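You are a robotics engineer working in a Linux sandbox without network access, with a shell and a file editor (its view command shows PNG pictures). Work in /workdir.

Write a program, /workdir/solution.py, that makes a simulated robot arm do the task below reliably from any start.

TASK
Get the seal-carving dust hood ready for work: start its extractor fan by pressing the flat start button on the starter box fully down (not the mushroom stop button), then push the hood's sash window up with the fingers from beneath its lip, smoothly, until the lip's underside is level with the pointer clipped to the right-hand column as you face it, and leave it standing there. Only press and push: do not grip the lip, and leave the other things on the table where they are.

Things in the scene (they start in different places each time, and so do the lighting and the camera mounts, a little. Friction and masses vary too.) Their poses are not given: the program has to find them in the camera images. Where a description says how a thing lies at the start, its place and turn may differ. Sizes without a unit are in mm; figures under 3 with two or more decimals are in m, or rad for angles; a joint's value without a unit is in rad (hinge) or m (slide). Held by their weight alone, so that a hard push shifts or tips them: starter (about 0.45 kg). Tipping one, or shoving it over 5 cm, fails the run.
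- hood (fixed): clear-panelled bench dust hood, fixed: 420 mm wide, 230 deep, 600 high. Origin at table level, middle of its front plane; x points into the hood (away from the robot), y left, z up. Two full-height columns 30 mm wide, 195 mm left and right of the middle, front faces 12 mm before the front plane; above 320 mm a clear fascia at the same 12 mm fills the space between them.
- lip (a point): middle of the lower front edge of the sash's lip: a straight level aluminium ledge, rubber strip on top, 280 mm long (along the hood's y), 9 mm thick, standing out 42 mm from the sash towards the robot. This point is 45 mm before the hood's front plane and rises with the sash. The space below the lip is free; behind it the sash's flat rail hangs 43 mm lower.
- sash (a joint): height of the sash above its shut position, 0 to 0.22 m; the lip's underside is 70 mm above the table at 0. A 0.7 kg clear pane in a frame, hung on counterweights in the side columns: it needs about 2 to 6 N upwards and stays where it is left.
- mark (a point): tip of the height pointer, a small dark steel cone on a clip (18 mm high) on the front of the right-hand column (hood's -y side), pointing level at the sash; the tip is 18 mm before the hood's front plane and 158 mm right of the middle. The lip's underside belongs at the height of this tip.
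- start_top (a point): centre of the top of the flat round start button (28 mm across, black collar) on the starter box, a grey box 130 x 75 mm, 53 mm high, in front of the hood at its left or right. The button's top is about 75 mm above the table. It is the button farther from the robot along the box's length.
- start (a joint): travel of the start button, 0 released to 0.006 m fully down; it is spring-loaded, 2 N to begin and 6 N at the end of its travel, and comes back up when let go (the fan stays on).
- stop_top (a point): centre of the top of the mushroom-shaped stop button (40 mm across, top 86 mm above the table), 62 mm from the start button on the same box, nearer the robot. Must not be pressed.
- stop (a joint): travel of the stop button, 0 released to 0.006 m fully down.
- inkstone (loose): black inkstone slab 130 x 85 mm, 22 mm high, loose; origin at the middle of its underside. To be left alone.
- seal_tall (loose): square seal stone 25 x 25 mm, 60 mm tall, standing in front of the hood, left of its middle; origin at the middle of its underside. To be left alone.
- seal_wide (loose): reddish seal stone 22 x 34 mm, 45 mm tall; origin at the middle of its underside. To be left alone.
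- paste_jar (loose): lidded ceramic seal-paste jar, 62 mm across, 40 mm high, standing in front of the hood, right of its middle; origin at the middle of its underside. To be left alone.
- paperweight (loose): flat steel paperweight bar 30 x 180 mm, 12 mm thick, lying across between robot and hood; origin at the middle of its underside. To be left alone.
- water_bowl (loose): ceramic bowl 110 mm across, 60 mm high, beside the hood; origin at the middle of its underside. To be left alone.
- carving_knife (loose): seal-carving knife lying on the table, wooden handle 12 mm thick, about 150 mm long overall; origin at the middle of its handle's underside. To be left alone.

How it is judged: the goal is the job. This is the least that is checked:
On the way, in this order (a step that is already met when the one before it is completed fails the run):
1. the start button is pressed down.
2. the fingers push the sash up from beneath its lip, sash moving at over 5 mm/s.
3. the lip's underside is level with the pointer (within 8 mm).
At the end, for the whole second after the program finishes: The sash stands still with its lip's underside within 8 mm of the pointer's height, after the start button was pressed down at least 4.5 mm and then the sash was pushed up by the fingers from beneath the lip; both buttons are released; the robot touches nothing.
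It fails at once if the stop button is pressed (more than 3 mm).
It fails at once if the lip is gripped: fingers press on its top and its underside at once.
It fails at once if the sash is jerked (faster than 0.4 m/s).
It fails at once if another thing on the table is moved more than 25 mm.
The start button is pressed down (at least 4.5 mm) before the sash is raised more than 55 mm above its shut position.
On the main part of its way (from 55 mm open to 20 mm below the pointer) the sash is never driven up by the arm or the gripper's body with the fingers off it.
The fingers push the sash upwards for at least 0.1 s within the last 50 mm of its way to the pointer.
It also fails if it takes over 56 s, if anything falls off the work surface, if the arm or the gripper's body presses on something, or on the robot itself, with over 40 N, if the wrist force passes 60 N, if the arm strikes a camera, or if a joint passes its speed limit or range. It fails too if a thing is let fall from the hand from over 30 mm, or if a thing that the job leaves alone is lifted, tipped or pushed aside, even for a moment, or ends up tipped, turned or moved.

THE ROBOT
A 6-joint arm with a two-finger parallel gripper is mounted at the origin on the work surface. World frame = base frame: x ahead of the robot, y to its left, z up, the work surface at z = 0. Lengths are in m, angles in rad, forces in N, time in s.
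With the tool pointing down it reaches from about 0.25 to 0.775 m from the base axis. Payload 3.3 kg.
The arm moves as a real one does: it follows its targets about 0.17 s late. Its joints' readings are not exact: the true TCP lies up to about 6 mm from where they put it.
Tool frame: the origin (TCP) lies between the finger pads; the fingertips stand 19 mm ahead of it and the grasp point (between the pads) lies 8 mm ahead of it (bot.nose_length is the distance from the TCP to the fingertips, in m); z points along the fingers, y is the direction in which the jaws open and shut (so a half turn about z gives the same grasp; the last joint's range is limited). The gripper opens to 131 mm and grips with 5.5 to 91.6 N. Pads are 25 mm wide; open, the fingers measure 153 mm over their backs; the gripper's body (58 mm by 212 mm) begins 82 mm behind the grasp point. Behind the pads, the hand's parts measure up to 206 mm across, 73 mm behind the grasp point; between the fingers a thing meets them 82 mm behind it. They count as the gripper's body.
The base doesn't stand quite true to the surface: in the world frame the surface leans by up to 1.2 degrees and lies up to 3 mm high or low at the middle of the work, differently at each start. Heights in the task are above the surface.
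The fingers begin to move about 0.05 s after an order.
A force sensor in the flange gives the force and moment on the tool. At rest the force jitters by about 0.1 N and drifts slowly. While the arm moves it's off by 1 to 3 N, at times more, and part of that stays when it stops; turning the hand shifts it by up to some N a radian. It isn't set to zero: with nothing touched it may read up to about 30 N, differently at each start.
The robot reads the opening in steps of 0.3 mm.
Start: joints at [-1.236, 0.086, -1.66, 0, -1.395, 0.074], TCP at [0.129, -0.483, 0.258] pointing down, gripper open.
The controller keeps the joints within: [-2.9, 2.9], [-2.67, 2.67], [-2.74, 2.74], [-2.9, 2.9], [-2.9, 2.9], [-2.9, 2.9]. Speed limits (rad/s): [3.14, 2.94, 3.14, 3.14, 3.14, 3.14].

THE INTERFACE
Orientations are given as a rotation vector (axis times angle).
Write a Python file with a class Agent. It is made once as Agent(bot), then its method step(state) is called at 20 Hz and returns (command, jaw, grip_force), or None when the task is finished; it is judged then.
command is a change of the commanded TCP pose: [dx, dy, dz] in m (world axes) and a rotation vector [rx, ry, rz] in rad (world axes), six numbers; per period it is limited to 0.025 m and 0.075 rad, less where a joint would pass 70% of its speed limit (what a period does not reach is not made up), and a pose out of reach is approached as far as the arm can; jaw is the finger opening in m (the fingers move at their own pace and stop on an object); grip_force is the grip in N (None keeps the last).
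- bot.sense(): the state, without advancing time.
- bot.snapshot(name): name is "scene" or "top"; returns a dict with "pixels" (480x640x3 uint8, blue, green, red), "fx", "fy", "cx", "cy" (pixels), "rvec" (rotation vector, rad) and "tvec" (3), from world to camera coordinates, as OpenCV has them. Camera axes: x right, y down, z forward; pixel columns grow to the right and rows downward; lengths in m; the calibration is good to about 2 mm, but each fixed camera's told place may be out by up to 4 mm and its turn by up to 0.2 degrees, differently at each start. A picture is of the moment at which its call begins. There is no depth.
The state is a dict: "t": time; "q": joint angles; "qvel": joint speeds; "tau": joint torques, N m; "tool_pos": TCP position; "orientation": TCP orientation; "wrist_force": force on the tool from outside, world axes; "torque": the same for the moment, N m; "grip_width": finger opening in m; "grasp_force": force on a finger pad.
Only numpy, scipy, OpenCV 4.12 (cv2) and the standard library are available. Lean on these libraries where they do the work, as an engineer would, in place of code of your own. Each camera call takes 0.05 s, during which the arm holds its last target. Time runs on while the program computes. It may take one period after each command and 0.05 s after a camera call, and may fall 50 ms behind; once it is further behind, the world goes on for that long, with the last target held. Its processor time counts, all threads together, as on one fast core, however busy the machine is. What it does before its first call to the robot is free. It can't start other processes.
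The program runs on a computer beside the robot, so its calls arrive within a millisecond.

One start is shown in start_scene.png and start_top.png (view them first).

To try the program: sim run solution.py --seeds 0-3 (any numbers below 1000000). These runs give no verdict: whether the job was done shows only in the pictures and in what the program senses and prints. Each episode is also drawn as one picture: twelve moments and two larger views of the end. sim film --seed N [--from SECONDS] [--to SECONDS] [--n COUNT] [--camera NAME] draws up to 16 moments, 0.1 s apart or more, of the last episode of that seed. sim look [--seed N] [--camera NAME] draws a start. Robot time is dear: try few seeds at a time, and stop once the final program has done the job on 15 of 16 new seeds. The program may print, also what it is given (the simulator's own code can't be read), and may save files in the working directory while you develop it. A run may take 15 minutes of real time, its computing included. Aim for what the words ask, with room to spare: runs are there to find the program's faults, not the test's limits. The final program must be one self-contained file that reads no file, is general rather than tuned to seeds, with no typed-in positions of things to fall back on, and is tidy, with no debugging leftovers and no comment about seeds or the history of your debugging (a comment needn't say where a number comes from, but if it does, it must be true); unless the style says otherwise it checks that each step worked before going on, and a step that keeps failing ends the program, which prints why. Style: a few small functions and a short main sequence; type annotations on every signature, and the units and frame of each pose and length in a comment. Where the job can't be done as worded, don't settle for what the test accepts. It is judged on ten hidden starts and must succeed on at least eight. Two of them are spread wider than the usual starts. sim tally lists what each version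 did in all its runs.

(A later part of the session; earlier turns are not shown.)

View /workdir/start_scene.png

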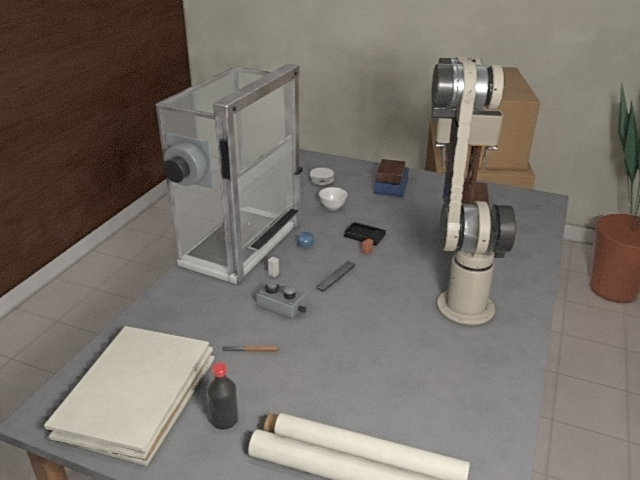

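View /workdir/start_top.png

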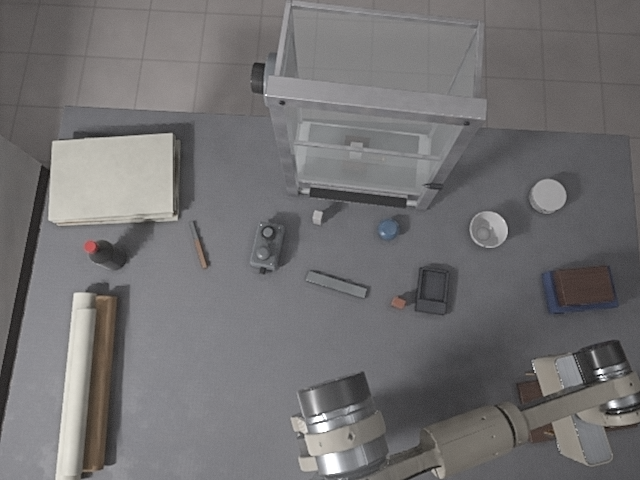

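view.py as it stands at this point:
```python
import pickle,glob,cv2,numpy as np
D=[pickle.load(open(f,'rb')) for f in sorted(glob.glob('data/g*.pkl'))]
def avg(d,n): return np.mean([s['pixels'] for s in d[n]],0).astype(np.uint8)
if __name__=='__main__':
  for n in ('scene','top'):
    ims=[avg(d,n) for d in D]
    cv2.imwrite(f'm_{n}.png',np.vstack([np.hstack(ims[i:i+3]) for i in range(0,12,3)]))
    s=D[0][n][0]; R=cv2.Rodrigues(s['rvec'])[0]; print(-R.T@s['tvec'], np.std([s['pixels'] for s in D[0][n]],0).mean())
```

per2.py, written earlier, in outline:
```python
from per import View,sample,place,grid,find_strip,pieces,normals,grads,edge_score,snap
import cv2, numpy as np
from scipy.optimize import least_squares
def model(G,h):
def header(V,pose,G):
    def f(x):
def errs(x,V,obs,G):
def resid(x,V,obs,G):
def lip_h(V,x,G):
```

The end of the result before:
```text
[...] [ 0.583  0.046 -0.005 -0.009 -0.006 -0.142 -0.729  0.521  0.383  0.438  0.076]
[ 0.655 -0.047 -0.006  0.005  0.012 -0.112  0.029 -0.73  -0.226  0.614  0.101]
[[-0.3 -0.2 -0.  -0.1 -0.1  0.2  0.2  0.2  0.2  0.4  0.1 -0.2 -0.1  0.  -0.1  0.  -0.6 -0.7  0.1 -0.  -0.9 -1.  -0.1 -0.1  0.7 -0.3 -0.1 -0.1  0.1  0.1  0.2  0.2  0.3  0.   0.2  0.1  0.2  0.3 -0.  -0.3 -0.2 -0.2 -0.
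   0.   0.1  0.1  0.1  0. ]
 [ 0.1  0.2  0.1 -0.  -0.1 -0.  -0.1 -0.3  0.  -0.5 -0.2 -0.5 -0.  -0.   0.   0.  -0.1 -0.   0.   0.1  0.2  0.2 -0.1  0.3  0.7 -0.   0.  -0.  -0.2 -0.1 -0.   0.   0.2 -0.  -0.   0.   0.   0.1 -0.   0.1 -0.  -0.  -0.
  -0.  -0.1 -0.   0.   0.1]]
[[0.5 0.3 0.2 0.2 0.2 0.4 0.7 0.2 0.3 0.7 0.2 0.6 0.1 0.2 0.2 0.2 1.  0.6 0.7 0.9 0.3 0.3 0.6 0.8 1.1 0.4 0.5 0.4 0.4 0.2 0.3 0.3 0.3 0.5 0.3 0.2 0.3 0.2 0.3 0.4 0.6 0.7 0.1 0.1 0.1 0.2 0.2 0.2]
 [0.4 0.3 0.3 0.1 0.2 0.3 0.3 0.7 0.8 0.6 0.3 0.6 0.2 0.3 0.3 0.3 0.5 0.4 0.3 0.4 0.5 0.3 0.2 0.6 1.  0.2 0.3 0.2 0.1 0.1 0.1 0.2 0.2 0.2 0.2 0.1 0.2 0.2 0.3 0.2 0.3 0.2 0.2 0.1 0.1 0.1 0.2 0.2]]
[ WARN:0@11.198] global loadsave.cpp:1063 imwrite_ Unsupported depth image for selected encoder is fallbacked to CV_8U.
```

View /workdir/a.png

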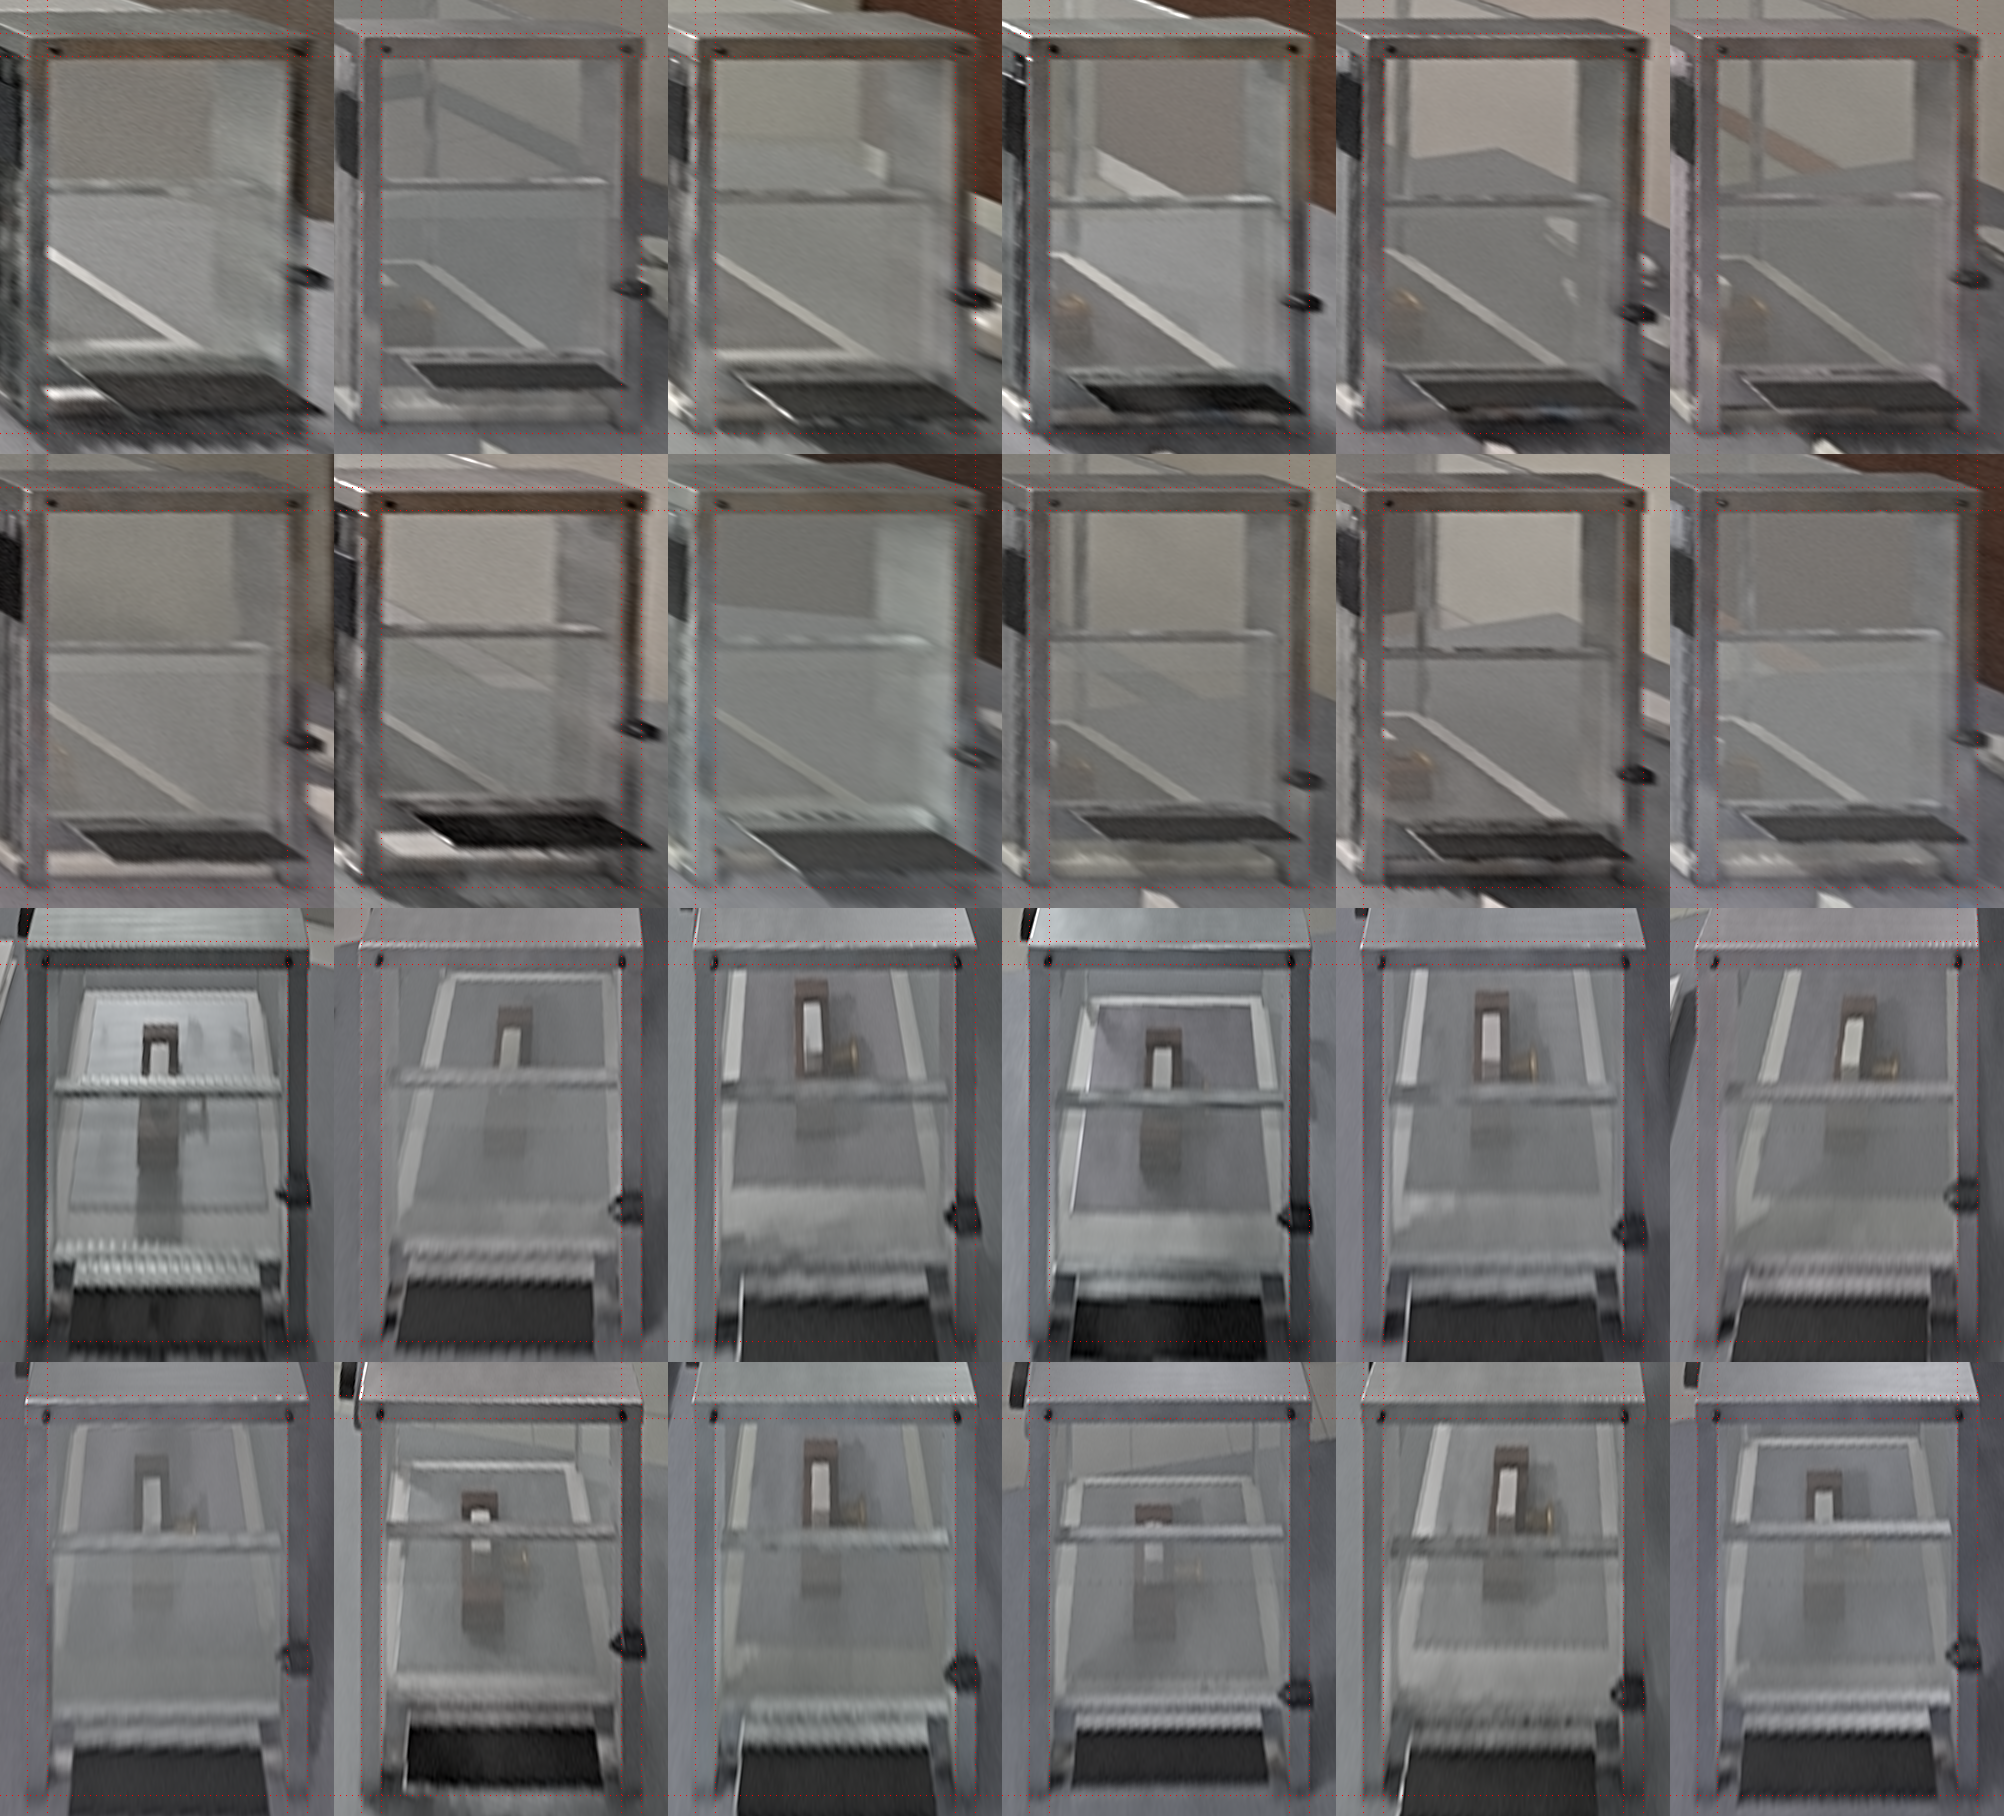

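```bash
cd /workdir; cat > t4.py <<'E'
from view import *;from per2 import *
np.set_printoptions(suppress=True,linewidth=220)
res,G=pickle.load(open('fit.pkl','rb'))
rows=[[],[],[],[]]
for V,x,_ in res:
    hs=np.arange(.12,.31,.0005);H=[]
    for v in V:
        f=lambda dz:sample(v.grey,v.project(place(x,grid([-.018],np.arange(-.205,-.175,.004),[0]).reshape(-1,3)+(hs+dz)[:,None,None]*[0,0,1]))).mean(1)
        d=.02 if v is V[0] else .04
        s=(f(d)+f(-d))/2-(f(0)+f(d/5)+f(-d/5))/3;H.append(hs[s.argmax()])
    print(np.round(H,4))
    for k,v in enumerate(V):
        for r,p,w in((k,[-.018,-.185,H[0]],16),(k+2,[-.03,.13,x[10]+.009],16)):
            c=v.project(place(x,p));g=grid(np.arange(-w,w,.1),np.arange(-w,w,.1)).transpose(1,0,2)+c
            im=cv2.remap(v.bgr,g.astype(np.float32),None,cv2.INTER_LANCZOS4);im=im*110/im.mean()
            if r<2:P=[[-.018,-.158,H[0]]]+[[-.02,y,H[0]+z] for y in(-.18,-.21) for z in(-.009,.009)]
            else:P=[[xx,.14,x[10]+z] for xx in(-.045,-.003) for z in(0,.009)]
            for q in v.project(place(x,P)):cv2.circle(im,tuple(((q-c+w)*10).round().astype(int)),2,(0,0,255),-1)
            rows[r].append(im)
cv2.imwrite('a.png',np.vstack([np.hstack(L[k:k+6]) for L in rows[:2] for k in (0,6)]))
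cv2.imwrite('b.png',np.vstack([np.hstack(L[k:k+6]) for L in rows[2:] for k in (0,6)]))
T=[(215,268),(417,265),(450,277),(436,255),(442,268),(193,274),(438,281),(431,262),(446,274),(274,240),(220,259),(228,260)]
rows=[[],[]]
for (V,x,_),t in zip(res,T):
    P=V[1].P;A=np.linalg.solve(np.c_[P[:,:2],-np.r_[t,1]],-P[:,2]*.075-P[:,3]);p=np.r_[A[:2],.075];print(p.round(3),x[:2].round(3))
    for k,v in enumerate(V):
        c=v.project(p-[.03,0,.02]);g=grid(np.arange(-36,36,.225),np.arange(-36,36,.225)).transpose(1,0,2)+c
        im=cv2.remap(v.bgr,g.astype(np.float32),None,cv2.INTER_LANCZOS4);rows[k].append(im*110/im.mean())
cv2.imwrite('c.png',np.vstack([np.hstack(L[k:k+6]) for L in rows for k in (0,6)]))
E
python3 t4.py 2>/dev/null
```

View /workdir/a.png

View /workdir/b.png

View /workdir/c.png

```text
[0.2465 0.232 ]
[0.2185 0.224 ]
[0.2125 0.2065]
[0.2005 0.2085]
[0.184  0.1875]
[0.2345 0.231 ]
[0.2235 0.2295]
[0.2435 0.2495]
[0.209  0.2055]
[0.167  0.1625]
[0.1745 0.1775]
[0.229  0.2185]
[0.447 0.347 0.075] [0.63  0.111]
[ 0.439 -0.233  0.075] [0.611 0.07 ]
[ 0.415 -0.307  0.075] [ 0.57  -0.033]
[ 0.436 -0.285  0.075] [0.652 0.031]
[ 0.412 -0.303  0.075] [ 0.572 -0.015]
[0.392 0.406 0.075] [0.595 0.11 ]
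[ 0.412 -0.297  0.075] [ 0.62  -0.035]
[ 0.45  -0.27   0.075] [0.682 0.001]
[ 0.393 -0.317  0.075] [0.586 0.045]
[0.5   0.191 0.075] [ 0.693 -0.061]
[0.442 0.34  0.075] [0.583 0.046]
[0.43  0.29  0.075] [ 0.655 -0.047]
```

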